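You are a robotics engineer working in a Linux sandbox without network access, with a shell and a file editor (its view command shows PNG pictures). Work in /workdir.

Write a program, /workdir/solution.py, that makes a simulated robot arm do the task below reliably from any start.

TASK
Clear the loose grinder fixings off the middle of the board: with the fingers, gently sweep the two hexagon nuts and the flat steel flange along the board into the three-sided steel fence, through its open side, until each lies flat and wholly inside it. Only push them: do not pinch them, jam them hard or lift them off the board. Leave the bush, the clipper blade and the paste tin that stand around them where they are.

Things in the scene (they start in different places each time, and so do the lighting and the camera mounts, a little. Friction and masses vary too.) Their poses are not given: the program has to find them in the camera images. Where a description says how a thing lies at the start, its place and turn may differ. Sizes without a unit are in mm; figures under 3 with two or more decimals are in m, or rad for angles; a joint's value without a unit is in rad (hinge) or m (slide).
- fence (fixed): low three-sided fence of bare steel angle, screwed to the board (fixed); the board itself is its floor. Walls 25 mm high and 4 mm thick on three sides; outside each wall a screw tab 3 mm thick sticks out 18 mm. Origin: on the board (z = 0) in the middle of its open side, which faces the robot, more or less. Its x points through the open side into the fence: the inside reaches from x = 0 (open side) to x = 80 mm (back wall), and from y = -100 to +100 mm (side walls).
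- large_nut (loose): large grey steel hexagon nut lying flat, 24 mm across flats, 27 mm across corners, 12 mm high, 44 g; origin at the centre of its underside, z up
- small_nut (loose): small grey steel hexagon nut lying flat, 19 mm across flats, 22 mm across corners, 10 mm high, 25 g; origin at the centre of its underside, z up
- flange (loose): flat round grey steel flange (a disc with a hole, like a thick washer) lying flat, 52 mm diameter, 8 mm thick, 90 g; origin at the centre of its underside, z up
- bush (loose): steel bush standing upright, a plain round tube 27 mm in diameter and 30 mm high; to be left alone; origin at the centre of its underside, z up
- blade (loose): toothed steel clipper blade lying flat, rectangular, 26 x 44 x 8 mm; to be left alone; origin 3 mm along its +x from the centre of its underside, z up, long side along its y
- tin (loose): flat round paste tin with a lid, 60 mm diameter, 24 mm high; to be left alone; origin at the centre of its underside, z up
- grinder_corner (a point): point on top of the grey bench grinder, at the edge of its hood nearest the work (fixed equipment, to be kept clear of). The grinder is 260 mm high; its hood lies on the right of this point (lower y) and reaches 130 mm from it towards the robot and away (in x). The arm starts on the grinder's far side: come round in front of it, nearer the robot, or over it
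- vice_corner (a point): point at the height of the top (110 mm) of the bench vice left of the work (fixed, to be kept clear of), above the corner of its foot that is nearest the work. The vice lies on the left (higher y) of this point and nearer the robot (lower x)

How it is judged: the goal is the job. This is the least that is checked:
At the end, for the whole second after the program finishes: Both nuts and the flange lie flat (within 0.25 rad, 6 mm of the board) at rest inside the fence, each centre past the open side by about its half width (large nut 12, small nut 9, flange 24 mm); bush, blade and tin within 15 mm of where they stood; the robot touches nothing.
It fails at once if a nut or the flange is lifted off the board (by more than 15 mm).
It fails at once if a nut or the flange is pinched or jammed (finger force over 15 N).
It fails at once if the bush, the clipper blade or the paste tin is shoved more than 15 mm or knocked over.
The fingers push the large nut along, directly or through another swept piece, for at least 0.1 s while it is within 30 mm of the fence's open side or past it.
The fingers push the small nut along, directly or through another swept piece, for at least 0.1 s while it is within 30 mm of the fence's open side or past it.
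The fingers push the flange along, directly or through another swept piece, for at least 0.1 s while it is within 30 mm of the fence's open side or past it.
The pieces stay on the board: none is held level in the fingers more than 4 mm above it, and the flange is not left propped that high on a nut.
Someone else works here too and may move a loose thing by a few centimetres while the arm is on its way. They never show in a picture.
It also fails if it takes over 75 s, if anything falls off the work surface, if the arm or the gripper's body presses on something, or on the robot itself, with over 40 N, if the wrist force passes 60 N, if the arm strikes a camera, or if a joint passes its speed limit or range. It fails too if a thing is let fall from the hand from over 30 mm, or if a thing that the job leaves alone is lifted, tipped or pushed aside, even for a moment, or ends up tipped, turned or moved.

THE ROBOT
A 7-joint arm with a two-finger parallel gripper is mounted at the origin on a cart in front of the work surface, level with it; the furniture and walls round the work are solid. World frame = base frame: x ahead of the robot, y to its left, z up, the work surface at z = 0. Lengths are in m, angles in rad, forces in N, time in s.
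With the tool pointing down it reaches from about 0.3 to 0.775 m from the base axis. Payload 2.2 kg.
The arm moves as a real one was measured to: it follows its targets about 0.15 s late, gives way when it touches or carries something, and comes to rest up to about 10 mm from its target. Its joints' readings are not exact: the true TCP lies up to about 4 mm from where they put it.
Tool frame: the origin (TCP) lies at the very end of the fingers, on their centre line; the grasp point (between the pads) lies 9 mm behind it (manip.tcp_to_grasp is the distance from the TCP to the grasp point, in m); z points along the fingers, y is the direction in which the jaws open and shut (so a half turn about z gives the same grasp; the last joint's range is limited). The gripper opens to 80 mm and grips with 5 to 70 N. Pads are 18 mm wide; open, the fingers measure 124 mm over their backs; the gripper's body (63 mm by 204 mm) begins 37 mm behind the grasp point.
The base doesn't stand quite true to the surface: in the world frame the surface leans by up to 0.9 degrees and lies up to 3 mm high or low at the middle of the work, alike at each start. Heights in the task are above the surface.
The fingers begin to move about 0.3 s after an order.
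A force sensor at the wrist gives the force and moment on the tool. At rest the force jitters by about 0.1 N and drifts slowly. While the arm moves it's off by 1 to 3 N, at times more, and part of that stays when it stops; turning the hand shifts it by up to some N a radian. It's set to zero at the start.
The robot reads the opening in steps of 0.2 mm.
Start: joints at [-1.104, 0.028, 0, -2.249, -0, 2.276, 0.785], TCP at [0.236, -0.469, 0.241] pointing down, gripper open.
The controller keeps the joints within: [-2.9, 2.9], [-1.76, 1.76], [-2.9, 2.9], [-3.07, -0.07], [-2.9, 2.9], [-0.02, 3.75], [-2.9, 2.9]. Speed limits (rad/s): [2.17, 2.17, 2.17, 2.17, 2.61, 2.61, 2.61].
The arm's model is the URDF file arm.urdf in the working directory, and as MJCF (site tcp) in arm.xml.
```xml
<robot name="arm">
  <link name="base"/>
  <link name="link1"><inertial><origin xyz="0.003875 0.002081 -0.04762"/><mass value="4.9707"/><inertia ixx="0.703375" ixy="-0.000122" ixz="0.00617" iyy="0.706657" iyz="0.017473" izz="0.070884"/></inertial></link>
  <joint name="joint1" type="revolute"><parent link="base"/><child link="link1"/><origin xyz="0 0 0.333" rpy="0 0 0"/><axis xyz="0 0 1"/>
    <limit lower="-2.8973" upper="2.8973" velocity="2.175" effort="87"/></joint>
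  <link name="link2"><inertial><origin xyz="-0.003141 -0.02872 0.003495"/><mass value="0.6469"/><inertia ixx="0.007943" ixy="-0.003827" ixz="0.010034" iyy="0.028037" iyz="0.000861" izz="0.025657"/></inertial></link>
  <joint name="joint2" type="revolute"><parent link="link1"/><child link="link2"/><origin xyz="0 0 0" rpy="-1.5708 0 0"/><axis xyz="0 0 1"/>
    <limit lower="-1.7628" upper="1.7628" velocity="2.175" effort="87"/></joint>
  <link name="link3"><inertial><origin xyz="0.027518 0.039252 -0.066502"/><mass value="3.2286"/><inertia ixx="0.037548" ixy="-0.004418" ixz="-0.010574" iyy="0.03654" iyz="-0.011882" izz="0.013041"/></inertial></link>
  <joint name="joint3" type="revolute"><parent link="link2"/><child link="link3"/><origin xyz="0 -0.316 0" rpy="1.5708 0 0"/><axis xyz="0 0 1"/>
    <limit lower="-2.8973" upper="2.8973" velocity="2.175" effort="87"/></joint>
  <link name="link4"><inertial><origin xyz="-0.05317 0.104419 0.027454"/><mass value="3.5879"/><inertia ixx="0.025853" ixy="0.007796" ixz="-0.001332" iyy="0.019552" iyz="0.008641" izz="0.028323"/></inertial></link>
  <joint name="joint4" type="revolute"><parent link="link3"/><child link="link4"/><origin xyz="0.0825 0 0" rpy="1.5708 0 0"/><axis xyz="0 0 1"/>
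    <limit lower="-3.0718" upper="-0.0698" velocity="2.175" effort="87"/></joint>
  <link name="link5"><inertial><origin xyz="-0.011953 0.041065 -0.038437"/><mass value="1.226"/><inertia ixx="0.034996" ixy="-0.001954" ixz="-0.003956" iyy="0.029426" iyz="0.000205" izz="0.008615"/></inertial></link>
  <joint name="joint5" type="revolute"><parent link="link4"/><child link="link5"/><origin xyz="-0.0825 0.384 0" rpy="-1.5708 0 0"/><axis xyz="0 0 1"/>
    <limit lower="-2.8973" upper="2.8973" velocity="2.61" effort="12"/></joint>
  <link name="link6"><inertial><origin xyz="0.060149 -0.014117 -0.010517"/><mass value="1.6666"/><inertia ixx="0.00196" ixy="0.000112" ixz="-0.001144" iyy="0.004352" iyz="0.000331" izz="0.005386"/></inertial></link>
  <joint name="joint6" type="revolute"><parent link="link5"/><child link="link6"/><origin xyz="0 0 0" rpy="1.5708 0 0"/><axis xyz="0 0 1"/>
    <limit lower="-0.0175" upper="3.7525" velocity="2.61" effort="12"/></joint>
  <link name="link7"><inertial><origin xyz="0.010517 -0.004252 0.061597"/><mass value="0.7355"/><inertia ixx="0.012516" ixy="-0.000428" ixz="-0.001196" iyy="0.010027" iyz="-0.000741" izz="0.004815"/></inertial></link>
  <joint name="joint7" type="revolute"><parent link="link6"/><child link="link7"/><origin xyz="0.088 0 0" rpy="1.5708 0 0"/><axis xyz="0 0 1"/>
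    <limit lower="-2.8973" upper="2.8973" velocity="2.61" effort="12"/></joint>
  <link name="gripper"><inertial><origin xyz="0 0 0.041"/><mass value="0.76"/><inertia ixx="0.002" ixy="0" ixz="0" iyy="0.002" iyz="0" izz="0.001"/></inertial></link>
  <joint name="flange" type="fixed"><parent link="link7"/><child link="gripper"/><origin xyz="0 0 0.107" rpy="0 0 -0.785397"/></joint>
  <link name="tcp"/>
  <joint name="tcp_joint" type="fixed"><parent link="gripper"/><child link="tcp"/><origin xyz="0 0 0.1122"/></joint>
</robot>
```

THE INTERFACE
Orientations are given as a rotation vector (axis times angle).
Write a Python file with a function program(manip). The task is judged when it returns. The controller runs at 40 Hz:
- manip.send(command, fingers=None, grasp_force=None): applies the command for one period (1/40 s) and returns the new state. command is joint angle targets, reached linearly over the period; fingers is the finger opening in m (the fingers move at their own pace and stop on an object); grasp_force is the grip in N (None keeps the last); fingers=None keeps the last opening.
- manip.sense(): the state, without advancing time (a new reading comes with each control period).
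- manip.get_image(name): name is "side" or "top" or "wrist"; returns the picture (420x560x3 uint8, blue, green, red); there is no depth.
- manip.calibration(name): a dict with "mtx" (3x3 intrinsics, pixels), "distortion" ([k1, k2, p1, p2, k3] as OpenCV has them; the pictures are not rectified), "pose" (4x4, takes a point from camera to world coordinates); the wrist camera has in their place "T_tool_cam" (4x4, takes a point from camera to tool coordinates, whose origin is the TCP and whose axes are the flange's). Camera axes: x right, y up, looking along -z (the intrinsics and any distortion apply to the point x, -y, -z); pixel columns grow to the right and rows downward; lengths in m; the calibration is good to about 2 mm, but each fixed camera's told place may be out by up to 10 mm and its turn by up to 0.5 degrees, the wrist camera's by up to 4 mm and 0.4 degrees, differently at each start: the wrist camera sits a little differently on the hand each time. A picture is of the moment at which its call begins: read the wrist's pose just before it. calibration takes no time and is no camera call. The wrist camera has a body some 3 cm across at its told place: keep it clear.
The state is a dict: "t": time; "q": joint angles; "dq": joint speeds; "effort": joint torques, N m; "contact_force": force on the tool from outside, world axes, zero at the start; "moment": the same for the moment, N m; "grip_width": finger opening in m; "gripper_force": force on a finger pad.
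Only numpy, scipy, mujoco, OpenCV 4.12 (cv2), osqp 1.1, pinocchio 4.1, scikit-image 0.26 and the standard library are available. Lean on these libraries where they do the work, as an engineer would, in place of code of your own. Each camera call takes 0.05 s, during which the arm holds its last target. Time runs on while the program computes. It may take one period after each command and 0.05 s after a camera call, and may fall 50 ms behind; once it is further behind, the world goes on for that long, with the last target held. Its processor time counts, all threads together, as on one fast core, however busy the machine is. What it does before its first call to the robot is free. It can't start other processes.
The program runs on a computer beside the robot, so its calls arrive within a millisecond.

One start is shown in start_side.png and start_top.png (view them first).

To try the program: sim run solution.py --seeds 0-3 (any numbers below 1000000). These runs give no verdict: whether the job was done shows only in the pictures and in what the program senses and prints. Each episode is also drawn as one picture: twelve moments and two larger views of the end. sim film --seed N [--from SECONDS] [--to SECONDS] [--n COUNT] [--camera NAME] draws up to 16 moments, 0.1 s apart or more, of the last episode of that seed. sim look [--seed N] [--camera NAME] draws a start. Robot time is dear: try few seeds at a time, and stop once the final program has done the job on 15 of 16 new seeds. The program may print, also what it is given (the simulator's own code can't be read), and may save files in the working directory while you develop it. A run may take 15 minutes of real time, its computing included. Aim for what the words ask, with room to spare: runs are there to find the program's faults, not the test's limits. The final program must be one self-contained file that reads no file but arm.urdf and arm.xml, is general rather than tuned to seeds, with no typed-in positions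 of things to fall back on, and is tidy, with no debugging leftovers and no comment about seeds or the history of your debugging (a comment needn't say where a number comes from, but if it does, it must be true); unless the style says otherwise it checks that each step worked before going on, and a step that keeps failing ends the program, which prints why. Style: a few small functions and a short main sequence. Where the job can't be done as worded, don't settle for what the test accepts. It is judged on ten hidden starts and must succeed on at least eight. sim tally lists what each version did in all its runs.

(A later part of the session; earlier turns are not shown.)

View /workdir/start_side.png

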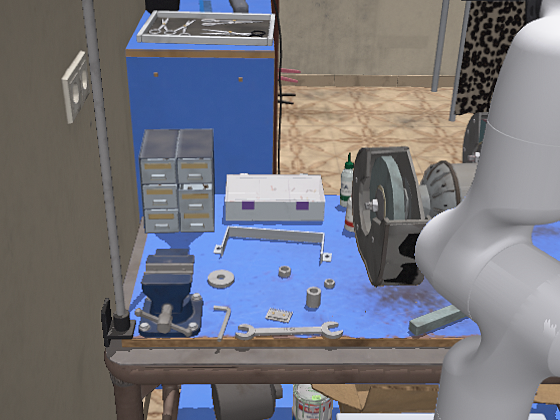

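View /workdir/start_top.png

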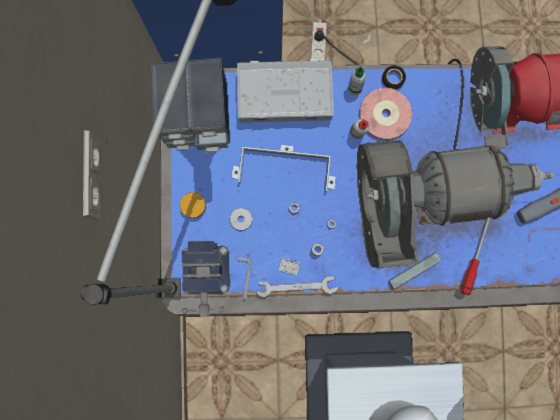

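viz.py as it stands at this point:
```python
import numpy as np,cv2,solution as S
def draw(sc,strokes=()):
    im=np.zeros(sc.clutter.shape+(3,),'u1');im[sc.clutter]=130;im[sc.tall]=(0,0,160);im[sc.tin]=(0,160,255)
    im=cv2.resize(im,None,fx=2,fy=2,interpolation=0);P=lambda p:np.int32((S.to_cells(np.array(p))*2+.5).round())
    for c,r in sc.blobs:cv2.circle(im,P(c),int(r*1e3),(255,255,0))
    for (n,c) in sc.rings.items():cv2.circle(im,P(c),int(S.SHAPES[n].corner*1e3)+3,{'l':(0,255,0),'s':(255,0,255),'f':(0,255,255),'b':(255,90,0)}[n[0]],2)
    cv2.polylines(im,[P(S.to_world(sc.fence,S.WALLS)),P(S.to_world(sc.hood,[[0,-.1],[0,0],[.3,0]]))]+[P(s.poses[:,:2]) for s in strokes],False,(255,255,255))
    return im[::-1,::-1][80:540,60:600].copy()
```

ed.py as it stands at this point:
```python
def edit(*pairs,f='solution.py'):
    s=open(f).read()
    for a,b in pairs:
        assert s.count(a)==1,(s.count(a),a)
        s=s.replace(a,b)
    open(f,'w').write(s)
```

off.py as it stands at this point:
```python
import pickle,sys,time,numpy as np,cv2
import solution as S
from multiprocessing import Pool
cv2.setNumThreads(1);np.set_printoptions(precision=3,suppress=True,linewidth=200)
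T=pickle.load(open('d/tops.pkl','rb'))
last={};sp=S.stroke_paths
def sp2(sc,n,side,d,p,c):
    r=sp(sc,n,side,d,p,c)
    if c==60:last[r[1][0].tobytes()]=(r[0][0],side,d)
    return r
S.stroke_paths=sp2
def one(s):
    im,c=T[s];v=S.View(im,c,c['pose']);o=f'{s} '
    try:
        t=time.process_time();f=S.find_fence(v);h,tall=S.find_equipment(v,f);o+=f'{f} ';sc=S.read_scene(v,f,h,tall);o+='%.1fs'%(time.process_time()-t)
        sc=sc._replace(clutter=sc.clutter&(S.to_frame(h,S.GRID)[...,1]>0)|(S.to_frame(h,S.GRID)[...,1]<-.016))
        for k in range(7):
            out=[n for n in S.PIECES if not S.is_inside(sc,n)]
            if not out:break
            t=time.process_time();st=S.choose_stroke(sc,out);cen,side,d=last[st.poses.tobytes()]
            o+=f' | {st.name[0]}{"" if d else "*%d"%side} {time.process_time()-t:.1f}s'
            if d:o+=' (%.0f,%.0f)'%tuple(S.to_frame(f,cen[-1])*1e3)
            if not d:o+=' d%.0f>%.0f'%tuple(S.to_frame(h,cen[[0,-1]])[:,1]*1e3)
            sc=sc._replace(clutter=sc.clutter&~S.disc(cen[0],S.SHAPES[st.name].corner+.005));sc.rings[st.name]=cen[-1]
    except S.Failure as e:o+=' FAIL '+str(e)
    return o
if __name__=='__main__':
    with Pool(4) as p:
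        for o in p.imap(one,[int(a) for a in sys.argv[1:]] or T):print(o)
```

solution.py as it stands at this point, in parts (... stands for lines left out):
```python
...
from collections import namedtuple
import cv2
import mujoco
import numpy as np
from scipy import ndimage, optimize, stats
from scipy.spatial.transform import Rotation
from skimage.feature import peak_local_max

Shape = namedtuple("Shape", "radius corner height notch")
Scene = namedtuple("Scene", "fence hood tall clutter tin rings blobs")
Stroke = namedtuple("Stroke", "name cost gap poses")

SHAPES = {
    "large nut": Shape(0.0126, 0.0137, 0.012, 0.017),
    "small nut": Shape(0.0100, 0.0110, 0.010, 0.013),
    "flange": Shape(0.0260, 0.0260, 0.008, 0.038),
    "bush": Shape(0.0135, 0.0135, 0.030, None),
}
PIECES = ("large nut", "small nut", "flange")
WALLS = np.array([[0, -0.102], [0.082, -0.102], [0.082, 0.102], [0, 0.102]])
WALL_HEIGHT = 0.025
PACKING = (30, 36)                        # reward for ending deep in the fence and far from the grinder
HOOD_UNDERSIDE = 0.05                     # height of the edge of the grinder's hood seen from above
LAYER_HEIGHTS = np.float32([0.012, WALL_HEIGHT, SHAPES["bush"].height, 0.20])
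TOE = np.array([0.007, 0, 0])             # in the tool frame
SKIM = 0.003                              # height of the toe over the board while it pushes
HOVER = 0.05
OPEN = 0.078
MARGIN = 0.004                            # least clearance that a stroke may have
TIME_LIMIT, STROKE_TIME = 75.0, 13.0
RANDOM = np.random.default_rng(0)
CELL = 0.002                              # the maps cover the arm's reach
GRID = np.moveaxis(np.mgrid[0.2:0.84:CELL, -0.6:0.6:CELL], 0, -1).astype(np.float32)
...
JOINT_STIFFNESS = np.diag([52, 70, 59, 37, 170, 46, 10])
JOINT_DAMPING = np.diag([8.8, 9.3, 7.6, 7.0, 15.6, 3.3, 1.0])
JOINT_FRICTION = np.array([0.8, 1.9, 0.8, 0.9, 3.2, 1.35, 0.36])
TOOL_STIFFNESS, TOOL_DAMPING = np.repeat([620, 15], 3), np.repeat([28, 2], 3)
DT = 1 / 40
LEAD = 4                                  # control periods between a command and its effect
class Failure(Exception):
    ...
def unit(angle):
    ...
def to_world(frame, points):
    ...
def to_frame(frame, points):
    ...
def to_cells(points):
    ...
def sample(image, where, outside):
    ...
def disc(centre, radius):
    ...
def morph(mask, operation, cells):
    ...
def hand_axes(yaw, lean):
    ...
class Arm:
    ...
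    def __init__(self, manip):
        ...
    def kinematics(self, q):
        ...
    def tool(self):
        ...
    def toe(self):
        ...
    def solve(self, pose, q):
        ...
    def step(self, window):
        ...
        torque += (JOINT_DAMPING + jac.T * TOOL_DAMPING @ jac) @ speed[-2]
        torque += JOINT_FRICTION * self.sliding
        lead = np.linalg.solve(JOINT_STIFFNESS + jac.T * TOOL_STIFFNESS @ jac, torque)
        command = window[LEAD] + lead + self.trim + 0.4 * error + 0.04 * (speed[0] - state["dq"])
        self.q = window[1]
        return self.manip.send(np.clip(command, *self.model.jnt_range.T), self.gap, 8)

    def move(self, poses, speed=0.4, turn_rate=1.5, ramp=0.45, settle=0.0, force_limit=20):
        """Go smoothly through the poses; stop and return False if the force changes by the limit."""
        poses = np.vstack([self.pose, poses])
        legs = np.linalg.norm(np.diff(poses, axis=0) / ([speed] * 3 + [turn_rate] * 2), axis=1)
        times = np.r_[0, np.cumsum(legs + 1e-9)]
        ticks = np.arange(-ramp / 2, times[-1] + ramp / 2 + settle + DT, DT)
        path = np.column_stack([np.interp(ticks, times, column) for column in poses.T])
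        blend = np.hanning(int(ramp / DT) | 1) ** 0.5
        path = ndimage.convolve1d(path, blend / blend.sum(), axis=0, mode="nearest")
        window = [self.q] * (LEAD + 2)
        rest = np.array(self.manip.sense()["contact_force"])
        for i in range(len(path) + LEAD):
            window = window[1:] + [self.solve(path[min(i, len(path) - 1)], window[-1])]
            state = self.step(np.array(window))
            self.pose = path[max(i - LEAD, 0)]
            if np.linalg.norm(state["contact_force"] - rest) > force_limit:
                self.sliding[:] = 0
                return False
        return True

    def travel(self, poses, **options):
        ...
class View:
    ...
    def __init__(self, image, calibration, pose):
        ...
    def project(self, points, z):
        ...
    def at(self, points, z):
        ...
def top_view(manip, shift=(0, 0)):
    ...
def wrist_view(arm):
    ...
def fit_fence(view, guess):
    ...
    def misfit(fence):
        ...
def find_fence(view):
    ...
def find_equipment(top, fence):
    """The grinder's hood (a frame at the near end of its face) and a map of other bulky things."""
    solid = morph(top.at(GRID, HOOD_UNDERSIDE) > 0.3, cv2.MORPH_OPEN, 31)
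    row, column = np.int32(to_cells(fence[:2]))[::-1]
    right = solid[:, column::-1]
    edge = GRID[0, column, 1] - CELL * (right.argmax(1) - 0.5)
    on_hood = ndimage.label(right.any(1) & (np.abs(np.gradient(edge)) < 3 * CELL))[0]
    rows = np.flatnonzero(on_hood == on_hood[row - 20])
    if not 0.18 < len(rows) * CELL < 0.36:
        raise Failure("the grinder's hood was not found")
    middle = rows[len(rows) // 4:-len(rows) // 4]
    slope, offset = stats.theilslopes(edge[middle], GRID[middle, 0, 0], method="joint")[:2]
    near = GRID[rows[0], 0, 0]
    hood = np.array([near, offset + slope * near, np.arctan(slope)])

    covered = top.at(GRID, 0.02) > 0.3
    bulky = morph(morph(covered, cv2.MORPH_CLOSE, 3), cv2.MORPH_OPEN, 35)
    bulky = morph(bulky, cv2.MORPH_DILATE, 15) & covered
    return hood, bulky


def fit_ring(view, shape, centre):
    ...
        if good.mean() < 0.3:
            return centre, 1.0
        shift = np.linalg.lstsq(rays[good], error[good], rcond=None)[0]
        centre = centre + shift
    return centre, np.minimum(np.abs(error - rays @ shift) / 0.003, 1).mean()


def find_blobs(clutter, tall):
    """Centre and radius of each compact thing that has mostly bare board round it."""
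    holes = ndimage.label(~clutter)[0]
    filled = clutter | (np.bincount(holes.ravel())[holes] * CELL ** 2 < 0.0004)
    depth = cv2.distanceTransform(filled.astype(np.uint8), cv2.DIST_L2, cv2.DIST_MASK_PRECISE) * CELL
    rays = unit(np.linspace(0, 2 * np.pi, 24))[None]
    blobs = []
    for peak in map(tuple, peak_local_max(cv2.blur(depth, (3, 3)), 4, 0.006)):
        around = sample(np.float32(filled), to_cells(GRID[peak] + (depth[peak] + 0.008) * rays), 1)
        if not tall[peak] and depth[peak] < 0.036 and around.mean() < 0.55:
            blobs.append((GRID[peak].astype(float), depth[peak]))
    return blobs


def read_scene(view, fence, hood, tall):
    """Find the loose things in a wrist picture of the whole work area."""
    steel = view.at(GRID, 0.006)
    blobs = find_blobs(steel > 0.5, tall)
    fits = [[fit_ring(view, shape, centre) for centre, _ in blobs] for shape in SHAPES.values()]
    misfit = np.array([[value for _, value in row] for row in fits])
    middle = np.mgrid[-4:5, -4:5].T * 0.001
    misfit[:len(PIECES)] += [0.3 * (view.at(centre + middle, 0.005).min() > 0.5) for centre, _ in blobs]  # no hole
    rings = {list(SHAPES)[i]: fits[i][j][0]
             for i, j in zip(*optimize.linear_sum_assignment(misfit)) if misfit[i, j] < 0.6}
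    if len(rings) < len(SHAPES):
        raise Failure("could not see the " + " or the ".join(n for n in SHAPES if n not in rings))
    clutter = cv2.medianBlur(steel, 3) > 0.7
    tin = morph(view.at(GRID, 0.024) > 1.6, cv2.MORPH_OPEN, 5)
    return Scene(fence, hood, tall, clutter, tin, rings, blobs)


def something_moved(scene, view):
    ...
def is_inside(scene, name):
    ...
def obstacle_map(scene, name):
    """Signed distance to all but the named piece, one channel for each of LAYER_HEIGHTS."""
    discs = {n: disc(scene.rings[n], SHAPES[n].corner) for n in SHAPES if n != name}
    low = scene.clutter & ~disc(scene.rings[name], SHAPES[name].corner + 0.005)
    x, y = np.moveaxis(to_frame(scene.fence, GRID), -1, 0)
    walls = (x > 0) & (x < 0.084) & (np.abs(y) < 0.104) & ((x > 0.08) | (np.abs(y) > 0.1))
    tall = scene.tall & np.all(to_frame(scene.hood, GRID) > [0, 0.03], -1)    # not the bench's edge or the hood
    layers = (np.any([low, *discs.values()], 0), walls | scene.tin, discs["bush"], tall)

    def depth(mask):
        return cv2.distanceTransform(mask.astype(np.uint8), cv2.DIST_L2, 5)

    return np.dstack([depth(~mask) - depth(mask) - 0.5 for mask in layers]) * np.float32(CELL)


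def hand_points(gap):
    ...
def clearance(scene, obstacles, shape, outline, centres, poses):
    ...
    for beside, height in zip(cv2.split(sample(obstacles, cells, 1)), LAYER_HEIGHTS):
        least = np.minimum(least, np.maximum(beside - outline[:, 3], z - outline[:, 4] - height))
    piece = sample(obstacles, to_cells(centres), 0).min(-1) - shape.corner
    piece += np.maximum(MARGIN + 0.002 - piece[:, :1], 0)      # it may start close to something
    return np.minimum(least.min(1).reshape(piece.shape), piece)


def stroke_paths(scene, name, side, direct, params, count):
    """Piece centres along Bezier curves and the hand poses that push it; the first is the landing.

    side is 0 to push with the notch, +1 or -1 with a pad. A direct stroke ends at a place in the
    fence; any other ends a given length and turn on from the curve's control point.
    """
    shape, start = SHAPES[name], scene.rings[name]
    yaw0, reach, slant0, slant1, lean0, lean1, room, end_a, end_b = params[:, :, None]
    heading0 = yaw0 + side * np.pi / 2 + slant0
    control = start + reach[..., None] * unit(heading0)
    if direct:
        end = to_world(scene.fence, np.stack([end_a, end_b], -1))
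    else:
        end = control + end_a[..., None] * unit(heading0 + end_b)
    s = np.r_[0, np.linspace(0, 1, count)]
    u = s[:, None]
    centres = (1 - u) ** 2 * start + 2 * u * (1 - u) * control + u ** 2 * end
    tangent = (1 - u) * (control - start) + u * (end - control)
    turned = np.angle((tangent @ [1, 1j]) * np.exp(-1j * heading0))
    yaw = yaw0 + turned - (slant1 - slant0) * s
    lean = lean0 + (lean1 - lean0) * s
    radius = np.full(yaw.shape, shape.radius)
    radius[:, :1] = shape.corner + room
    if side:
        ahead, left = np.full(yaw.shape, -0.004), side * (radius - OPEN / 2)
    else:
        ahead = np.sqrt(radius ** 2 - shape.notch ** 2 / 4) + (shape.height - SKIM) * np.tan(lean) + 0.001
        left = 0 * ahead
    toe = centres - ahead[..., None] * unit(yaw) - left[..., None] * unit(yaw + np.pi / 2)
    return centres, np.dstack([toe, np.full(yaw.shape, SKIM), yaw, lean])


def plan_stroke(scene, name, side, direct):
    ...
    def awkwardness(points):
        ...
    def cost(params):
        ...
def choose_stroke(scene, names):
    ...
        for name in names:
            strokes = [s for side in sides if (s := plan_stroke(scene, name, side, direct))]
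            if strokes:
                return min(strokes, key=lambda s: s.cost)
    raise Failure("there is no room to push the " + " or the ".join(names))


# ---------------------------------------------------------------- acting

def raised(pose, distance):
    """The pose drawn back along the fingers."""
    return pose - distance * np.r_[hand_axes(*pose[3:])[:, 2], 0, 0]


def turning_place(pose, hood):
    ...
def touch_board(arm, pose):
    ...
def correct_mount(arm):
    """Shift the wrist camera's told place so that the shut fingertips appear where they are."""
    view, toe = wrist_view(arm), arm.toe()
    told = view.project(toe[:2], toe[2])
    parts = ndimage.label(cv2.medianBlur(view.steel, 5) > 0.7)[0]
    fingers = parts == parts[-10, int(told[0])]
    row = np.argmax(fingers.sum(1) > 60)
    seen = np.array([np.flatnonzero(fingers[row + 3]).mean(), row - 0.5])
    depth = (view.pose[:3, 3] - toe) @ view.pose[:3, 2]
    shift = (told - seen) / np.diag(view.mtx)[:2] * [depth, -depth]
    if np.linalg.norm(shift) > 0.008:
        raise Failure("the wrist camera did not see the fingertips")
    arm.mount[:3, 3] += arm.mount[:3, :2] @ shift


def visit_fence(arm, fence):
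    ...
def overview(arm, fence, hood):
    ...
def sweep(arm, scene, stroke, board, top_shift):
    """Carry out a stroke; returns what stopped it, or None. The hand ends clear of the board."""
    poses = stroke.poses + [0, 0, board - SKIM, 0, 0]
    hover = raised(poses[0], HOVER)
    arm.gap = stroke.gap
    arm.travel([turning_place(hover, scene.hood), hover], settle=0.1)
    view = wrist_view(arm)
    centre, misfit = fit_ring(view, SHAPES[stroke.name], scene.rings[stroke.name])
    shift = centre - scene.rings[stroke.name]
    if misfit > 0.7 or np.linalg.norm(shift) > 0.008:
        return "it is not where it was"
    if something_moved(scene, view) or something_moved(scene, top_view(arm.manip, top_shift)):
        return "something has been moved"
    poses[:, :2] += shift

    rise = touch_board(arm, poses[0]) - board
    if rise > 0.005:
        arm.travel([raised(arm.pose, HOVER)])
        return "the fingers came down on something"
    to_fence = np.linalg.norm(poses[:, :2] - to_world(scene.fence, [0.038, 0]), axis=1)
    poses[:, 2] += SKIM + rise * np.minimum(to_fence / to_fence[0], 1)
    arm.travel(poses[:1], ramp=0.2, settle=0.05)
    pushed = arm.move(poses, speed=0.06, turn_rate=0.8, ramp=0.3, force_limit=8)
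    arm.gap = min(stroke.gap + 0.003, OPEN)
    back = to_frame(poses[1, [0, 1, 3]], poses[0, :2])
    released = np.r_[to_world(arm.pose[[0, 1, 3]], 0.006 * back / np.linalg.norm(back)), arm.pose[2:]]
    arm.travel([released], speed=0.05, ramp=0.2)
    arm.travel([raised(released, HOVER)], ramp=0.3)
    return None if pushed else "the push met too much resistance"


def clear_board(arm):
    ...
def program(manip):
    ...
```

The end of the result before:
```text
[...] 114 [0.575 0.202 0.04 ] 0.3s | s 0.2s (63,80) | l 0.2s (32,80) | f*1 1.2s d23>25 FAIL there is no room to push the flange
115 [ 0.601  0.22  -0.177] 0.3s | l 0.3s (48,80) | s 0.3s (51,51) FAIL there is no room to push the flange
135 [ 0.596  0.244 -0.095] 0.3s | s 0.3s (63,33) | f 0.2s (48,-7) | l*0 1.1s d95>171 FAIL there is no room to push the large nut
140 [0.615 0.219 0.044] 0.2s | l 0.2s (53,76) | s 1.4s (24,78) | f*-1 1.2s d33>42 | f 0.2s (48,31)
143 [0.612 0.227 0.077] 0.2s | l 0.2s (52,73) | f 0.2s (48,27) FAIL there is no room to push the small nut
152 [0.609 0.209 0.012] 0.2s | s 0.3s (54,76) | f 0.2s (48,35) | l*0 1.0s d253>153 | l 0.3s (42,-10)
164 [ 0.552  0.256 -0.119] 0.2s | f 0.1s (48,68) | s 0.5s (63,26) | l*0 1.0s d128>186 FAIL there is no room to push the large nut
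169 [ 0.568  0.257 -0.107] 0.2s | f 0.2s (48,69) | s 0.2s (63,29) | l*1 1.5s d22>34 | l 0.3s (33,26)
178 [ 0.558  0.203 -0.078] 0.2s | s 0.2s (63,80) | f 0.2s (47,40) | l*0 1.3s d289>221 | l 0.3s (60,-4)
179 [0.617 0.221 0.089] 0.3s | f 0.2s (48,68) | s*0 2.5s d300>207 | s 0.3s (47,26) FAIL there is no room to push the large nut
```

```bash
cd /workdir; cat > dbg.py <<'E'
import off,solution as S,numpy as np,sys,cv2
from viz import draw
de=S.optimize.differential_evolution;cl=S.clearance;I={}
def d2(*a,**k):
    r=de(*a,**k);print('  ',r.nit,'%.2f'%r.fun,r.x,end=' ');return r
def c2(sc,ob,sh,out,c,p):
    r=cl(sc,ob,sh,out,c,p)
    if p.shape[1]>50:
        w=np.argmin([cl(sc,ob,sh,out[i:i+1],c,p).min() for i in range(len(out))]);print('clr %.1f @%d'%(r.min()*1e3,r.argmin()),out[w,:3],S.to_frame(sc.hood,c[0,[0,-1]])[:,1]);I[s]=draw(sc,[S.Stroke(0,0,0,p[0])])
    return r
S.optimize.differential_evolution=d2;S.clearance=c2
for s in sys.argv[1:]:print(off.one(int(s)))
I=list(I.values());I+=[I[0]*0]*(-len(I)%3);cv2.imwrite('pics/m.png',np.vstack([np.hstack(I[i:i+3]) for i in range(0,len(I),3)]))
E
OMP_NUM_THREADS=1 python dbg.py 109 143 115 179 135 164
```

View /workdir/pics/m.png

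```text
   56 -4.67 [ 1.056  0.019 -0.088 -0.16   0.126  0.029  0.011  0.06   0.08 ] clr 5.5 @60 [-0.002 -0.023 -0.02 ] [0.113 0.202]
   62 -0.17 [ 1.632  0.08  -0.036 -0.033  0.591  0.051  0.004  0.034  0.08 ] clr 1.0 @0 [-0.012  0.01   0.   ] [0.019 0.203]
   36 -2.75 [-0.906  0.085 -0.054 -0.042  0.09   0.041  0.011  0.048  0.037] clr 5.1 @60 [-0.012 -0.023  0.   ] [0.234 0.159]
   100 0.14 [1.628 0.116 0.099 0.12  0.581 0.032 0.004 0.026 0.08 ] clr 1.0 @0 [-0.029 -0.102 -0.046] [0.019 0.203]
   100 0.16 [1.631 0.116 0.103 0.12  0.591 0.018 0.004 0.026 0.08 ] clr 1.0 @0 [-0.012  0.01   0.   ] [0.019 0.203]
   100 0.15 [1.63  0.118 0.085 0.137 0.587 0.007 0.004 0.026 0.08 ] clr 1.0 @0 [-0.002 -0.021 -0.02 ] [0.019 0.203]
   84 4.20 [ 1.63   0.05   0.016 -0.035  0.586  0.     0.004  0.05  -0.001] clr 1.0 @0 [-0.012  0.01   0.   ] [0.019 0.119]
   34 3.78 [ 1.628  0.013  0.     0.     0.383  0.356  0.011  0.011 -0.004] clr 12.0 @60 [-0.029  0.102 -0.046] [0.019 0.019]
   80 5.91 [ 1.903  0.01   0.     0.     0.6    0.596  0.004  0.01  -0.001] clr 3.8 @0 [-0.029 -0.102 -0.046] [0.019 0.025]
109 [0.584 0.205 0.039] 0.3s | l 0.2s (60,80) | f 0.4s (48,37) FAIL there is no room to push the small nut
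   84 -4.26 [ 0.198  0.032 -0.053 -0.045  0.03   0.002  0.011  0.052  0.072] clr 5.0 @60 [ 0.072 -0.016 -0.092] [0.181 0.216]
   68 -2.33 [-1.146  0.107 -0.233  0.03   0.081  0.001  0.011  0.048  0.027] clr 5.0 @60 [-0.012 -0.023  0.   ] [0.267 0.171]
   100 3.71 [1.63  0.119 0.068 0.106 0.6   0.003 0.004 0.034 0.08 ] clr -4.6 @0 [-0.029 -0.102 -0.046] [0.013 0.224]
   100 3.72 [1.629 0.12  0.111 0.096 0.6   0.005 0.004 0.033 0.08 ] clr -4.6 @0 [-0.029  0.102 -0.046] [0.013 0.224]
   99 3.70 [1.63  0.12  0.014 0.104 0.6   0.002 0.004 0.034 0.08 ] clr -4.6 @60 [-0.012 -0.01   0.   ] [0.013 0.224]
   74 8.52 [ 1.63   0.05  -0.002 -0.007  0.6    0.043  0.004  0.05   0.004] clr -4.7 @0 [-0.029 -0.102 -0.046] [0.013 0.112]
   36 4.61 [1.624 0.011 0.    0.    0.524 0.512 0.011 0.01  0.   ] clr 13.6 @60 [-0.029  0.102 -0.046] [0.013 0.013]
   44 4.74 [ 1.63   0.011  0.     0.     0.478  0.477  0.011  0.01  -0.002] clr 11.8 @60 [-0.029  0.102 -0.046] [0.013 0.013]
143 [0.612 0.227 0.077] 0.2s | l 0.3s (52,72) | f 0.2s (48,27) FAIL there is no room to push the small nut
   92 -4.18 [-0.522  0.082 -0.082  0.153  0.055  0.001  0.011  0.048  0.08 ] clr 5.4 @60 [ 0.024  0.102 -0.112] [0.172 0.204]
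   55 -3.16 [-0.416  0.025 -0.006 -0.003  0.046  0.032  0.011  0.023  0.062] clr 5.0 @60 [-0.012 -0.01   0.   ] [0.205 0.192]
   80 0.26 [ 1.622  0.105 -0.097 -0.204  0.587  0.01   0.004  0.048  0.03 ] clr 2.6 @59 [-0.012 -0.023  0.   ] [0.03  0.155]
   80 0.26 [ 1.622  0.104 -0.17  -0.158  0.587  0.035  0.004  0.048  0.03 ] clr 2.6 @59 [-0.012 -0.023  0.   ] [0.03  0.155]
   77 0.26 [ 1.621  0.106 -0.12  -0.185  0.59   0.001  0.004  0.048  0.03 ] clr 2.6 @59 [-0.012 -0.023  0.   ] [0.03  0.155]
   80 3.52 [ 1.621  0.05  -0.049  0.049  0.591  0.004  0.004  0.05  -0.007] clr 2.7 @0 [-0.012  0.03   0.   ] [0.03  0.129]
   25 3.94 [ 1.583  0.03   0.     0.     0.323  0.327  0.011  0.025 -0.051] clr 16.1 @0 [-0.029  0.102 -0.046] [0.03  0.034]
   60 4.36 [1.633 0.01  0.    0.    0.31  0.451 0.011 0.01  0.278] clr 5.8 @60 [-0.029 -0.102 -0.046] [0.03  0.033]
115 [ 0.601  0.22  -0.177] 0.3s | l 0.4s (48,80) | s 0.2s (23,62) FAIL there is no room to push the flange
   48 -4.01 [ 0.119  0.032 -0.091 -0.009  0.022  0.043  0.011  0.048  0.069] clr 5.0 @60 [-0.012 -0.023  0.   ] [0.164 0.208]
   100 3.54 [ 1.626  0.12  -0.283 -0.309  0.6    0.02   0.004  0.054  0.032] clr -2.5 @0 [-0.029  0.102 -0.046] [0.018 0.171]
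   77 0.11 [-1.349  0.119 -0.23   0.039  0.037  0.049  0.004  0.024  0.036] clr 3.0 @0 [-0.012  0.018  0.   ] [0.3   0.175]
   98 3.53 [ 1.626  0.119 -0.275 -0.312  0.6    0.011  0.004  0.054  0.032] clr -2.5 @0 [-0.029  0.102 -0.046] [0.018 0.171]
   100 3.55 [ 1.626  0.12  -0.294 -0.28   0.6    0.031  0.004  0.053  0.032] clr -2.5 @0 [-0.029  0.102 -0.046] [0.018 0.171]
   83 0.11 [-1.349  0.118 -0.218  0.012  0.038  0.053  0.004  0.024  0.036] clr 3.0 @0 [-0.012  0.018  0.   ] [0.3   0.175]
   93 0.11 [-1.349  0.119 -0.213 -0.045  0.038  0.022  0.004  0.027  0.034] clr 3.0 @0 [-0.012  0.018  0.   ] [0.3   0.173]
   82 7.06 [ 1.626  0.05  -0.285 -0.216  0.6    0.053  0.004  0.05   0.034] clr -2.5 @0 [-0.029 -0.034 -0.046] [0.018 0.114]
   87 3.33 [-1.349  0.05  -0.304 -0.236  0.038  0.113  0.004  0.05  -0.054] clr 3.0 @0 [-0.012  0.018  0.   ] [0.3   0.201]
   39 4.14 [ 1.626  0.01   0.     0.     0.507  0.353  0.011  0.01  -0.012] clr 10.0 @60 [-0.002 -0.05   0.   ] [0.018 0.018]
   21 4.09 [ 1.678  0.015  0.     0.     0.519  0.466  0.011  0.019 -0.025] clr 14.7 @0 [-0.012 -0.053 -0.02 ] [0.018 0.019]
   100 8.20 [2.298 0.021 0.    0.    0.    0.002 0.011 0.03  0.4  ] clr -2.4 @2 [ 0.072 -0.016 -0.092] [0.3  0.26]
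   100 9.14 [ 1.297  0.011  0.     0.     0.     0.001  0.011  0.01  -0.001] clr -0.3 @41 [-0.012  0.043  0.   ] [0.3   0.293]
179 [0.617 0.221 0.089] 0.3s | f 0.2s (48,69) FAIL there is no room to push the large nut or the small nut
   100 -2.61 [-0.767  0.12  -0.379  0.253  0.029  0.003  0.011  0.063  0.034] clr 4.5 @46 [-0.012 -0.018  0.   ] [0.18  0.184]
   41 -1.38 [-0.618  0.016 -0.009  0.028  0.014  0.025  0.011  0.048 -0.007] clr 5.2 @60 [-0.012 -0.023  0.   ] [0.182 0.146]
   100 -3.14 [ 0.992  0.098 -0.399  0.254  0.417  0.002  0.009  0.052  0.072] clr 3.2 @16 [-0.002 -0.023 -0.02 ] [0.095 0.223]
   100 -3.15 [ 0.992  0.099 -0.4    0.257  0.413  0.002  0.011  0.052  0.072] clr 3.3 @16 [-0.002 -0.023 -0.02 ] [0.095 0.224]
   100 -3.14 [ 0.99   0.099 -0.399  0.258  0.409  0.     0.008  0.052  0.072] clr 3.3 @16 [-0.002 -0.023 -0.02 ] [0.095 0.224]
   77 0.63 [ 2.051  0.05   0.324  0.064  0.101  0.008  0.011  0.05  -0.106] clr 5.1 @60 [-0.012 -0.013  0.   ] [0.095 0.171]
   81 5.17 [0.121 0.118 0.071 0.014 0.594 0.003 0.011 0.06  0.08 ] clr -8.1 @13 [-0.002 -0.013  0.   ] [0.171 0.23 ]
   87 5.17 [ 0.024  0.12   0.212 -0.001  0.563  0.005  0.011  0.06   0.08 ] clr -8.1 @13 [-0.002 -0.013  0.   ] [0.171 0.23 ]
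   82 5.17 [0.193 0.12  0.031 0.022 0.589 0.005 0.011 0.06  0.08 ] clr -8.1 @13 [-0.002 -0.013  0.   ] [0.171 0.23 ]
   100 4.41 [ 2.205  0.01  -0.172 -0.389  0.028  0.593  0.011  0.01  -0.37 ] clr -0.4 @49 [-0.012 -0.013  0.   ] [0.171 0.19 ]
   30 10.12 [ 0.871  0.011  0.     0.     0.394  0.394  0.011  0.012 -0.362] clr -8.2 @60 [-0.002 -0.043  0.   ] [0.171 0.189]
   51 7.83 [0.8   0.024 0.    0.    0.514 0.068 0.004 0.012 0.393] clr -3.7 @8 [-0.012 -0.05   0.   ] [0.171 0.149]
135 [ 0.596  0.244 -0.095] 0.3s | s 0.3s (63,34) | f 0.2s (48,-7) | l*0 1.3s d95>171 FAIL there is no room to push the large nut
   49 -4.08 [ 0.488  0.011 -0.029  0.066  0.038  0.008  0.011  0.048  0.068] clr 5.1 @60 [-0.012 -0.023  0.   ] [0.194 0.226]
   97 0.07 [ 1.238  0.01  -0.279  0.399  0.103  0.346  0.011  0.033  0.027] clr 1.6 @41 [-0.002  0.02   0.   ] [0.128 0.189]
   72 -2.52 [-0.869  0.12  -0.181 -0.311  0.286  0.04   0.011  0.063  0.027] clr 5.0 @60 [-0.002  0.021 -0.02 ] [0.265 0.184]
   100 0.07 [ 1.261  0.011 -0.298  0.397  0.043  0.406  0.01   0.033  0.027] clr 1.7 @41 [-0.002  0.02   0.   ] [0.128 0.189]
   100 0.08 [ 1.228  0.01  -0.283  0.395  0.086  0.375  0.011  0.032  0.027] clr 1.7 @41 [-0.002  0.02   0.   ] [0.128 0.189]
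   84 0.07 [ 1.246  0.011 -0.297  0.397  0.04   0.408  0.011  0.032  0.027] clr 1.7 @41 [-0.002  0.02   0.   ] [0.128 0.189]
   91 0.21 [ 2.003  0.045 -0.121  0.082  0.022  0.073  0.011  0.022 -0.66 ] clr 5.0 @60 [-0.012 -0.02   0.   ] [0.128 0.191]
   100 4.38 [-1.139  0.089 -0.394  0.139  0.6    0.013  0.007  0.026  0.039] clr -2.5 @28 [-0.002 -0.023 -0.02 ] [0.191 0.201]
   100 4.31 [-1.283  0.086 -0.384  0.296  0.596  0.019  0.007  0.04   0.031] clr -3.5 @28 [-0.002 -0.023 -0.02 ] [0.191 0.192]
   78 4.30 [-1.275  0.085 -0.372  0.21   0.597  0.006  0.007  0.038  0.032] clr -3.3 @28 [-0.002 -0.023 -0.02 ] [0.191 0.193]
   100 5.44 [-0.953  0.01  -0.383 -0.117  0.001  0.073  0.004  0.01   0.503] clr -0.5 @0 [-0.012  0.02   0.   ] [0.191 0.174]
   40 10.43 [ 2.095  0.01   0.     0.     0.473  0.481  0.011  0.01  -0.394] clr -8.2 @14 [-0.012  0.05   0.   ] [0.191 0.186]
   67 6.55 [ 0.8    0.01   0.     0.     0.029  0.022  0.005  0.01  -0.399] clr -2.7 @60 [-0.012 -0.043  0.   ] [0.191 0.175]
164 [ 0.552  0.256 -0.119] 0.3s | f 0.2s (48,68) | s 0.6s (63,27) | l*0 1.3s d128>191 FAIL there is no room to push the large nut
```

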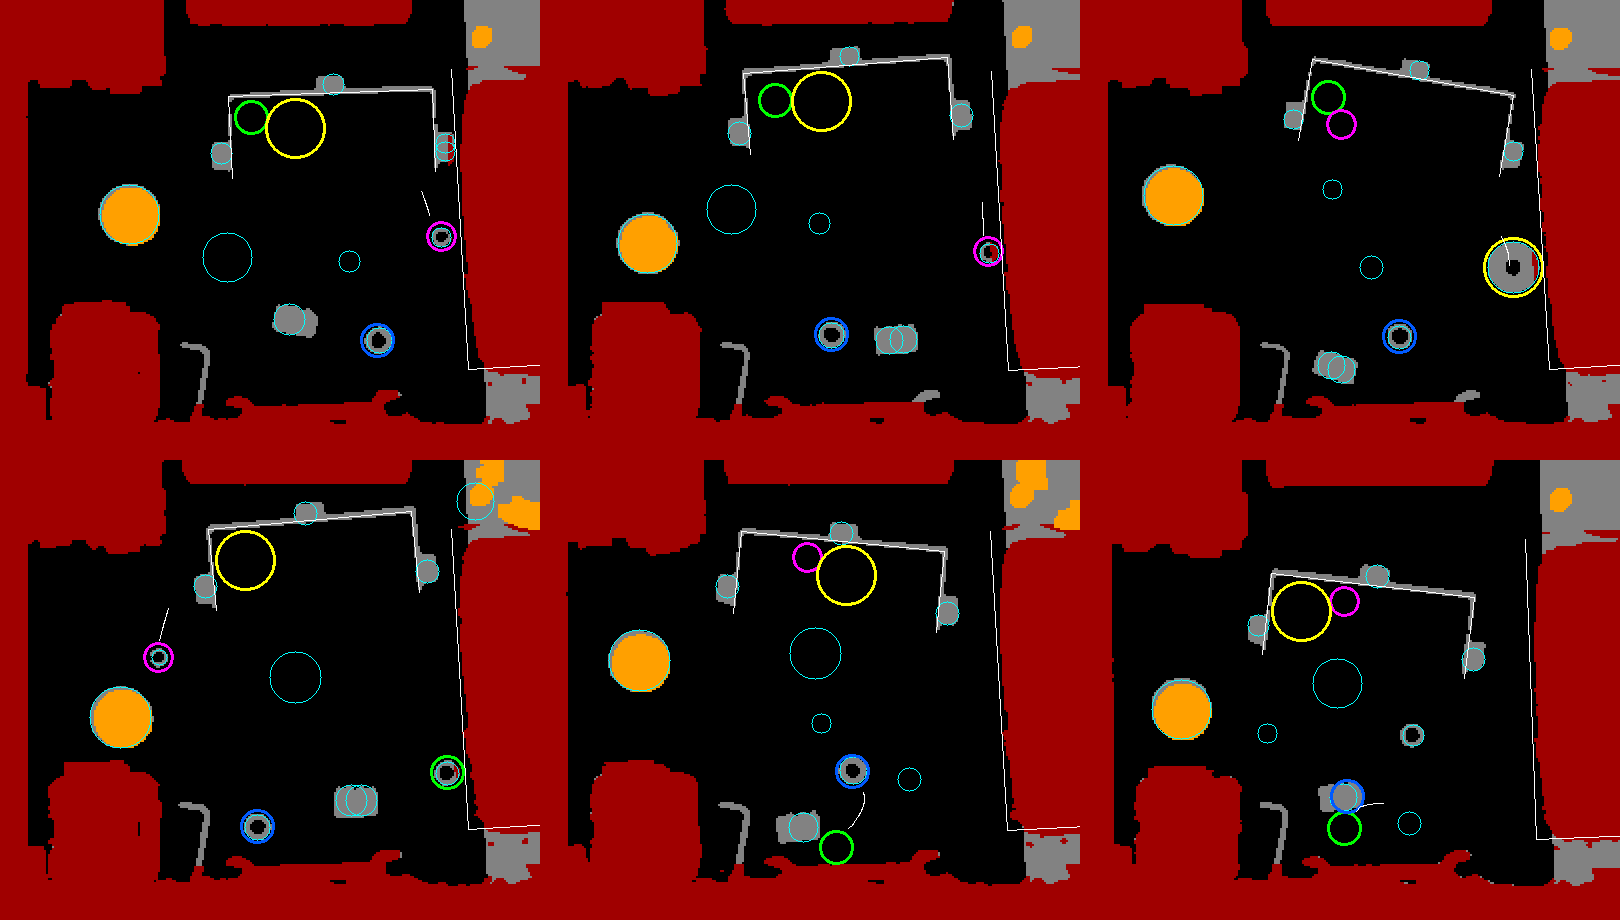

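```bash
cd /workdir; python - <<'E'
from ed import edit
s=open('solution.py').read()
a=s.index("def stroke_paths");b=s.index("# ---------------------------------------------------------------- acting")
s=s[:a]+'''def finger_gap(shape, kind):
    return OPEN if kind.side else shape.notch * (1 if kind.direct else 1.15)


def stroke_bounds(shape, kind):
    """Range of each parameter of stroke_paths. A piece would slide off a pad pushed at a slant."""
    slant, leg, turn = (0, 0.03, 0.4) if kind.side else (0.4, 0.05, 1.0)
    if kind.direct:
        curve = [(0.01, 0.12), (shape.corner + 0.012, 0.074 - shape.corner), (-0.08, 0.08)]
    else:
        curve = [(0.01, leg), (0.01, leg), (-turn, turn)]
    return [kind.yaws, (0.0035, 0.011), (-slant, slant), (-slant, slant), (0, 0.6), (0, 0.6)] + curve


def stroke_paths(scene, name, kind, params, count):
    """Piece centres along Bezier curves and the hand poses that push it; the first is the landing.

    A direct stroke ends at a place in the fence; any other ends a given length and turn on from
    the curve's control point. The slant is the angle between the push and the face that pushes.
    """
    shape, start = SHAPES[name], scene.rings[name]
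    yaw0, standoff, slant0, slant1, lean0, lean1, reach, end_a, end_b = params[:, :, None]
    heading0 = yaw0 + kind.side * np.pi / 2 + slant0
    control = start + reach[..., None] * unit(heading0)
    if kind.direct:
        end = to_world(scene.fence, np.stack([end_a, end_b], -1))
    else:
        end = control + end_a[..., None] * unit(heading0 + end_b)
    s = np.r_[0, np.linspace(0, 1, count)]
    u = s[:, None]
    centres = (1 - u) ** 2 * start + 2 * u * (1 - u) * control + u ** 2 * end
    tangent = (1 - u) * (control - start) + u * (end - control)
    turned = np.angle((tangent @ [1, 1j]) * np.exp(-1j * heading0))
    yaw = yaw0 + turned - (slant1 - slant0) * s
    lean = lean0 + (lean1 - lean0) * s
    radius, half_gap = np.full(yaw.shape, shape.radius), finger_gap(shape, kind) / 2
    radius[:, :1] = shape.corner + standoff
    if kind.side:
        ahead, left = np.full(yaw.shape, -0.004), kind.side * (radius - half_gap)
    else:
        ahead = np.sqrt(radius ** 2 - half_gap ** 2) + (shape.height - SKIM) * np.tan(lean) + 0.001
        left = np.zeros(yaw.shape)
    toe = centres - ahead[..., None] * unit(yaw) - left[..., None] * unit(yaw + np.pi / 2)
    return centres, np.dstack([toe, np.full(yaw.shape, SKIM), yaw, lean])


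def awkwardness(scene, shape, centres):
    """How far a piece lies aside from the lane into the fence, or too near to turn into it."""
    lane = to_frame(scene.hood, to_world(scene.fence, [-0.06, 0.02]))[1]
    too_near = to_frame(scene.fence, centres)[..., 0] + 0.03 + shape.corner
    return np.abs(to_frame(scene.hood, centres)[..., 1] - lane) + 0.7 * np.maximum(too_near, 0)


def plan_stroke(scene, name, kind):
    """The best stroke of one kind, or None if it lacks clearance or would gain nothing."""
    shape = SHAPES[name]
    obstacles, outline = obstacle_map(scene, name), hand_points(finger_gap(shape, kind))

    def cost(params):
        centres, poses = stroke_paths(scene, name, kind, params, 20)
        room = clearance(scene, obstacles, shape, outline, centres, poses)
        last_joint = np.pi / 4 + np.arctan2(poses[..., 1], poses[..., 0]) - poses[..., 3]
        if kind.direct:
            goal = -to_frame(scene.fence, centres[:, -1]) @ PACKING
        else:
            goal = (200 if kind.side else 30) * awkwardness(scene, shape, centres[:, -1])
        limits = (600 * np.maximum(MARGIN + 0.001 - room.min(1), 0)
                  + 20 * np.maximum(np.abs(last_joint).max(1) - 2.75, 0))
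        tightness = (60 * np.maximum(0.016 - room, 0).mean(1)
                     + 40 * (np.maximum(0.014 - room[:, 0], 0) - params[1]))
        effort = (2 * np.linalg.norm(np.diff(centres, axis=1), axis=2).sum(1)
                  + (np.diff(poses[..., 3], axis=1) ** 2).sum(1) + 0.7 * (params[2:6] ** 2).sum(0))
        return goal + limits + tightness + effort

    best = optimize.differential_evolution(
        cost, stroke_bounds(shape, kind), strategy="randtobest1bin", popsize=12, maxiter=90, tol=0,
        atol=0.015, recombination=0.9, polish=False, vectorized=True, updating="deferred", seed=RANDOM)
    centres, poses = stroke_paths(scene, name, kind, best.x[:, None], 60)
    if clearance(scene, obstacles, shape, outline, centres, poses).min() < MARGIN:
        return None
    before, after = awkwardness(scene, shape, centres[0, [0, -1]])
    if not kind.direct and after > before - 0.004:
        return None
    return Stroke(name, best.fun, finger_gap(shape, kind), poses[0])


def choose_stroke(scene, names):
    """Sweep in the most central piece that can be; failing that, move one to a better place."""
    names = sorted(names, key=lambda n: abs(to_frame(scene.fence, scene.rings[n])[1]))
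    for kinds in STROKE_KINDS:
        for name in names:
            strokes = [s for kind in kinds if (s := plan_stroke(scene, name, kind))]
            if strokes:
                return min(strokes, key=lambda s: s.cost)
    raise Failure("there is no room to push the " + " or the ".join(names))


'''+s[b:]
open('solution.py','w').write(s)
edit(('\nSHAPES = {','Kind = namedtuple("Kind", "direct side yaws")\n\nSHAPES = {'),
("RANDOM = ",'''# In order of preference: into the fence, then to a better place. Side 0 is the notch, +1 or -1 a pad.
STROKE_KINDS = (
    [Kind(True, 0, (-1.6, 2.6))],
    [Kind(True, 0, (-1.6, 0.5)), Kind(True, 0, (0.5, 2.6))],
    [Kind(False, 0, (-1.6, 2.6)), Kind(False, 0, (2.6, 4.1))],
    [Kind(False, 1, (0.8, 2.3)), Kind(False, -1, (0.8, 2.3))],
)
RANDOM = '''),
("    return hood, bulky\n","    return hood, bulky & np.all(to_frame(hood, GRID) > [0, 0.03], -1)    # not the bench's edge or the hood\n"),
("    tall = scene.tall & np.all(to_frame(scene.hood, GRID) > [0, 0.03], -1)    # not the bench's edge or the hood\n",""),
('discs["bush"], tall)','discs["bush"], scene.tall)'),
("    blobs = find_blobs(steel > 0.5, tall)\n","    work_area = ~morph(tall, cv2.MORPH_DILATE, 13) & np.all(to_frame(hood, GRID) > [-0.03, -0.01], -1)\n    blobs = find_blobs(steel > 0.5, work_area)\n"),
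("def find_blobs(clutter, tall)","def find_blobs(clutter, work_area)"),("if not tall[peak] and","if work_area[peak] and"),
("np.linalg.norm(shift) > 0.008:\n        return \"it is not where it was\"\n","np.linalg.norm(shift) > 0.011:\n        return \"it is not where it was\"\n    view.pose[:2, 3] -= shift\n"),
("turn_rate=1.5, ramp=0.45","turn_rate=1.4, ramp=0.45"),("speed=0.4,","speed=0.37,"),
)
edit(("def sp2(sc,n,side,d,p,c):\n    r=sp(sc,n,side,d,p,c)","def sp2(sc,n,k,p,c):\n    r=sp(sc,n,k,p,c);d,side,_=k"),f='off.py')
E
OMP_NUM_THREADS=1 OPENBLAS_NUM_THREADS=1 python off.py | grep -E 'FAIL|\*'; cat solution.py hook.py > dev.py;sim run dev.py --seeds 3,143,114 | tee out.txt
```

```text
109 [0.584 0.205 0.039] 0.3s | l 0.3s (60,80) | f 0.5s (47,37) | s*1 2.4s d19>37 | s 0.3s (23,71)
114 [0.575 0.202 0.04 ] 0.3s | s 0.2s (63,80) | l 0.3s (32,80) | f*1 2.0s d23>35 | f*-1 2.3s d35>62 | f 0.2s (48,37)
115 [ 0.601  0.22  -0.177] 0.3s | l 0.4s (48,80) | s 0.3s (23,62) | f*0 1.4s d30>129 | f 0.3s (48,27)
130 [0.567 0.212 0.095] 0.3s | f 0.2s (48,17) | s 0.3s (43,80) | l*0 1.5s d211>150 FAIL there is no room to push the large nut
140 [0.615 0.219 0.044] 0.2s | l 0.4s (53,76) | s*0 3.6s d270>180 | s 0.3s (24,78) | f*-1 2.4s d33>55 | f 0.2s (48,31)
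143 [0.612 0.227 0.077] 0.3s | l 0.4s (52,72) | f 0.3s (48,27) | s*1 2.4s d13>22 | s 0.4s (23,75)
158 [0.603 0.221 0.09 ] 0.3s | s 0.4s (61,75) | f 0.2s (48,35) | l*0 1.8s d254>157 | l 0.4s (56,-10)
164 [ 0.552  0.256 -0.119] 0.3s | f 0.2s (48,67) | s 0.7s (63,26) | l*0 1.8s d128>186 FAIL there is no room to push the large nut
169 [ 0.568  0.257 -0.107] 0.3s | f 0.3s (48,69) | s 0.3s (63,28) | l*1 1.9s d22>44 | l 0.2s (60,-2)
178 [ 0.558  0.203 -0.078] 0.3s | s 0.3s (63,80) | f 0.2s (47,40) | l*0 2.1s d289>219 | l 1.1s (60,-4)
179 [0.617 0.221 0.089] 0.3s | f 0.2s (48,69) | s*0 3.6s d300>205 | s 0.4s (47,26) | l*-1 1.9s d18>40 | l 0.2s (26,4)
seed 3: ran (55.04 s, 2.47 s of it while the program computed)
  peaks (forces smoothed over 0.04 s; joint_speed as a share of its limit): {'wrist_N': 7.69, 'joint_speed': 0.68}; upsets: ['large_nut was moved 25 mm at 2.7 s']
  printed:
       5.4 touch 1.2 shift 
       mount [ 1.3 -1.   0.5]
    8.3 l[-104.9  -26.1] s[-81.4  99.9] f[-134.8 -143.4] b[-186.4  -68.5]
       8.5 large nut 0.017 [16.4  0.8 29.2  0.1] d=143
       12.4 touch -0.8 shift [-3.2 -0.4]
    19.4 l[40.9 79.9] s[-81.4 100.2] f[-134.7 -143.1] b[-186.4  -68.2]
       19.6 small nut 0.013 [-51.3   1.6   5.5   0.2] d=263
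       23.8 touch -0.7 shift [-4.2 -3. ]
    30.1 l[40.8 79.7] s[27.6 53.7] f[-134.8 -143.2] b[-186.5  -68.3]
       31.5 flange 0.043699999999999996 [ 92.3  25.6 101.    0.2] d=34
       36.3 touch -0.6 shift [-3.8  1.6]
    42.6 l[40.8 79.2] s[27.6 53.2] f[-129.3  -40.6] b[-186.4  -68.8]
       42.8 flange 0.038 [17.3  2.2 19.1  0.1] d=134
       46.7 touch -1.1 shift [-3.2 -0. ]
    53.7 l[40.8 79.8] s[27.6 53.8] f[50.  16.1] b[-186.4  -68.3]
    Both nuts and the flange lie inside the fence.
    id 39200
seed 143: ran (57.67 s, 2.82 s of it while the program computed)
  peaks (forces smoothed over 0.04 s; joint_speed as a share of its limit): {'wrist_N': 8.31, 'joint_speed': 0.65}
  printed:
       5.4 touch 0.9 shift 
       mount [-0.1 -0.7 -0. ]
    8.3 l[-75.  39.] s[-115.  -127.5] f[-52.3 124. ] b[-185.4   33.9]
       8.6 large nut 0.017 [ 8.8  4.5 24.4  0.1] d=182
       12.5 touch -0.9 shift [-2.7  0.1]
    18.7 l[53.6 72.7] s[-115.  -127.3] f[-52.3 124.2] b[-185.4   34.1]
       18.9 flange 0.038 [-66.5   4.   10.6   0.5] d=267
       23.3 touch -0.6 shift [-3.1  0.2]
    30.4 l[53.6 72.6] s[-115.1 -127.4] f[46.3 28. ] b[-185.5   34. ]
       32.0 small nut 0.078 [83.  33.3 81.4 20.9] d=15
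       36.7 touch 0.4 shift [-1.3 -0.9]
    42.3 l[53.5 72.5] s[-171.  -117.6] f[46.3 27.9] b[-185.5   33.9]
       42.6 small nut 0.013 [93.2 31.2 25.3  0.1] d=25
       47.4 touch -1.0 shift [-2.9  1. ]
    56.4 l[53.6 72.7] s[26.3 77. ] f[46.4 28.2] b[-185.4   34.1]
    Both nuts and the flange lie inside the fence.
    id 66190
seed 114: ran (67.52 s, 3.52 s of it while the program computed)
  peaks (forces smoothed over 0.04 s; joint_speed as a share of its limit): {'wrist_N': 8.69, 'joint_speed': 0.61}
  printed:
       5.3 touch 0.5 shift 
       mount [ 0.7 -0.   0.3]
    8.2 l[-111.7   51.6] s[-51.  -15.5] f[-65.4 -96.8] b[-179.4   50.4]
       8.3 small nut 0.013 [68.6  4.6 40.5  2.5] d=105
       12.6 touch -0.3 shift [-4.4  1.3]
    19.4 l[-111.7   52.2] s[63.7 82. ] f[-65.2 -96.4] b[-179.3   50.8]
       19.6 large nut 0.017 [-51.7   1.5  45.2   1.5] d=174
       23.8 touch -1.5 shift [-4.8  0.6]
    31.5 l[36.2 78.7] s[63.4 81.3] f[-65.4 -96.9] b[-179.4   50.3]
       33.0 flange 0.078 [82.3 34.  81.8 14.9] d=24
       37.6 touch 0.8 shift [-2.4  1.5]
    43.1 l[36.2 78.5] s[63.4 81.1] f[-118.8  -86.4] b[-179.4   50.1]
       44.3 flange 0.043699999999999996 [ 92.6  32.2 111.    4.2] d=36
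       49.1 touch -0.6 shift [-3.6  2.7]
    55.6 l[36.  77.9] s[63.3 80.5] f[-95.7  10.9] b[-179.5   49.6]
       55.7 flange 0.038 [-20.6   4.5  16.7   4. ] d=133
       59.6 touch -1.5 shift [-4.4  1.8]
    66.2 l[36.3 79. ] s[63.6 81.6] f[48.2 33.8] b[-179.3   50.5]
    Both nuts and the flange lie inside the fence.
    id 4575
seed 3 drawn, picture: /workdir/pics/film_13_3.png
seed 114 drawn, picture: /workdir/pics/film_13_114.png
seed 143 drawn, picture: /workdir/pics/film_13_143.png
3 run
```

```bash
cd /workdir; cat > chk.py <<'E'
import pickle,sys,numpy as np,solution as S,p1
np.set_printoptions(precision=1,suppress=True,linewidth=200)
for k in sys.argv[1:]:
    L=pickle.load(open(f'd/run_{k}.pkl','rb'));G=np.array(L['log']);f,h=L['scenes'][0][2][:2];R=[]
    for q in G[:,8:15]:
        p,A=p1.fk(q);w=p1.D.xpos[6].copy();a=p-.219*A[:,2];a=a[:2]*(1-.088/np.hypot(*a[:2]));t=p+.007*A[:,0]
        box=p+np.array([[x,y,z] for x,z in((-.02,-.046),(.02,-.046),(-.0315,-.112),(.0315,-.112)) for y in(-.102,0,.102)])@A.T;b=S.to_frame(h,box[:,:2])
        R.append([max(S.to_frame(h,w[:2])[1]-.056,w[2]-.31),S.to_frame(h,a)[1]-.056,t[2],np.max([b[:,1],-b[:,0],box[:,2]-.26],0).min()])
    R=np.array(R)*1e3;i=R[:,0].argmin();push=(R[:,2]<8)&(np.convolve(G[:,17]>4,np.ones(15),'same')==0)
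    print(k,'wrist-hood %.0f (approx %.0f) t=%.1f'%(*R[i,:2],G[i,0]),'hand-hood %.0f'%R[:,3].min(),'finger N all %.1f push %.1f'%(G[:,18].max(),G[push,18].max()),'F push',abs(G[push,15:18]).max(0),'top shift',(f-S.find_fence(S.View(*L['views'][0][1:])))*1e3)
E
python chk.py 38820 61548 39200 66190 4575
```

```text
38820 wrist-hood -17 (approx -4) t=33.6 hand-hood 22 finger N all 5.1 push 0.7 F push [3.4 3.8 3.4] top shift [ 3.7  2.5 -1.7]
61548 wrist-hood -9 (approx 2) t=12.9 hand-hood 6 finger N all 5.5 push 1.1 F push [1.6 2.  3.1] top shift [22.4 -3.9 -4.6]
39200 wrist-hood -21 (approx 16) t=36.4 hand-hood 7 finger N all 5.2 push 1.5 F push [2.1 2.2 3.7] top shift [  8.9   9.4 -13. ]
66190 wrist-hood -12 (approx 21) t=39.0 hand-hood 5 finger N all 4.8 push 2.0 F push [2.2 3.1 3.5] top shift [ 5.6 -2.8 -7. ]
4575 wrist-hood -21 (approx 11) t=39.5 hand-hood 9 finger N all 4.9 push 1.6 F push [2.6 2.6 4.1] top shift [21.9  8.1 -7. ]
```

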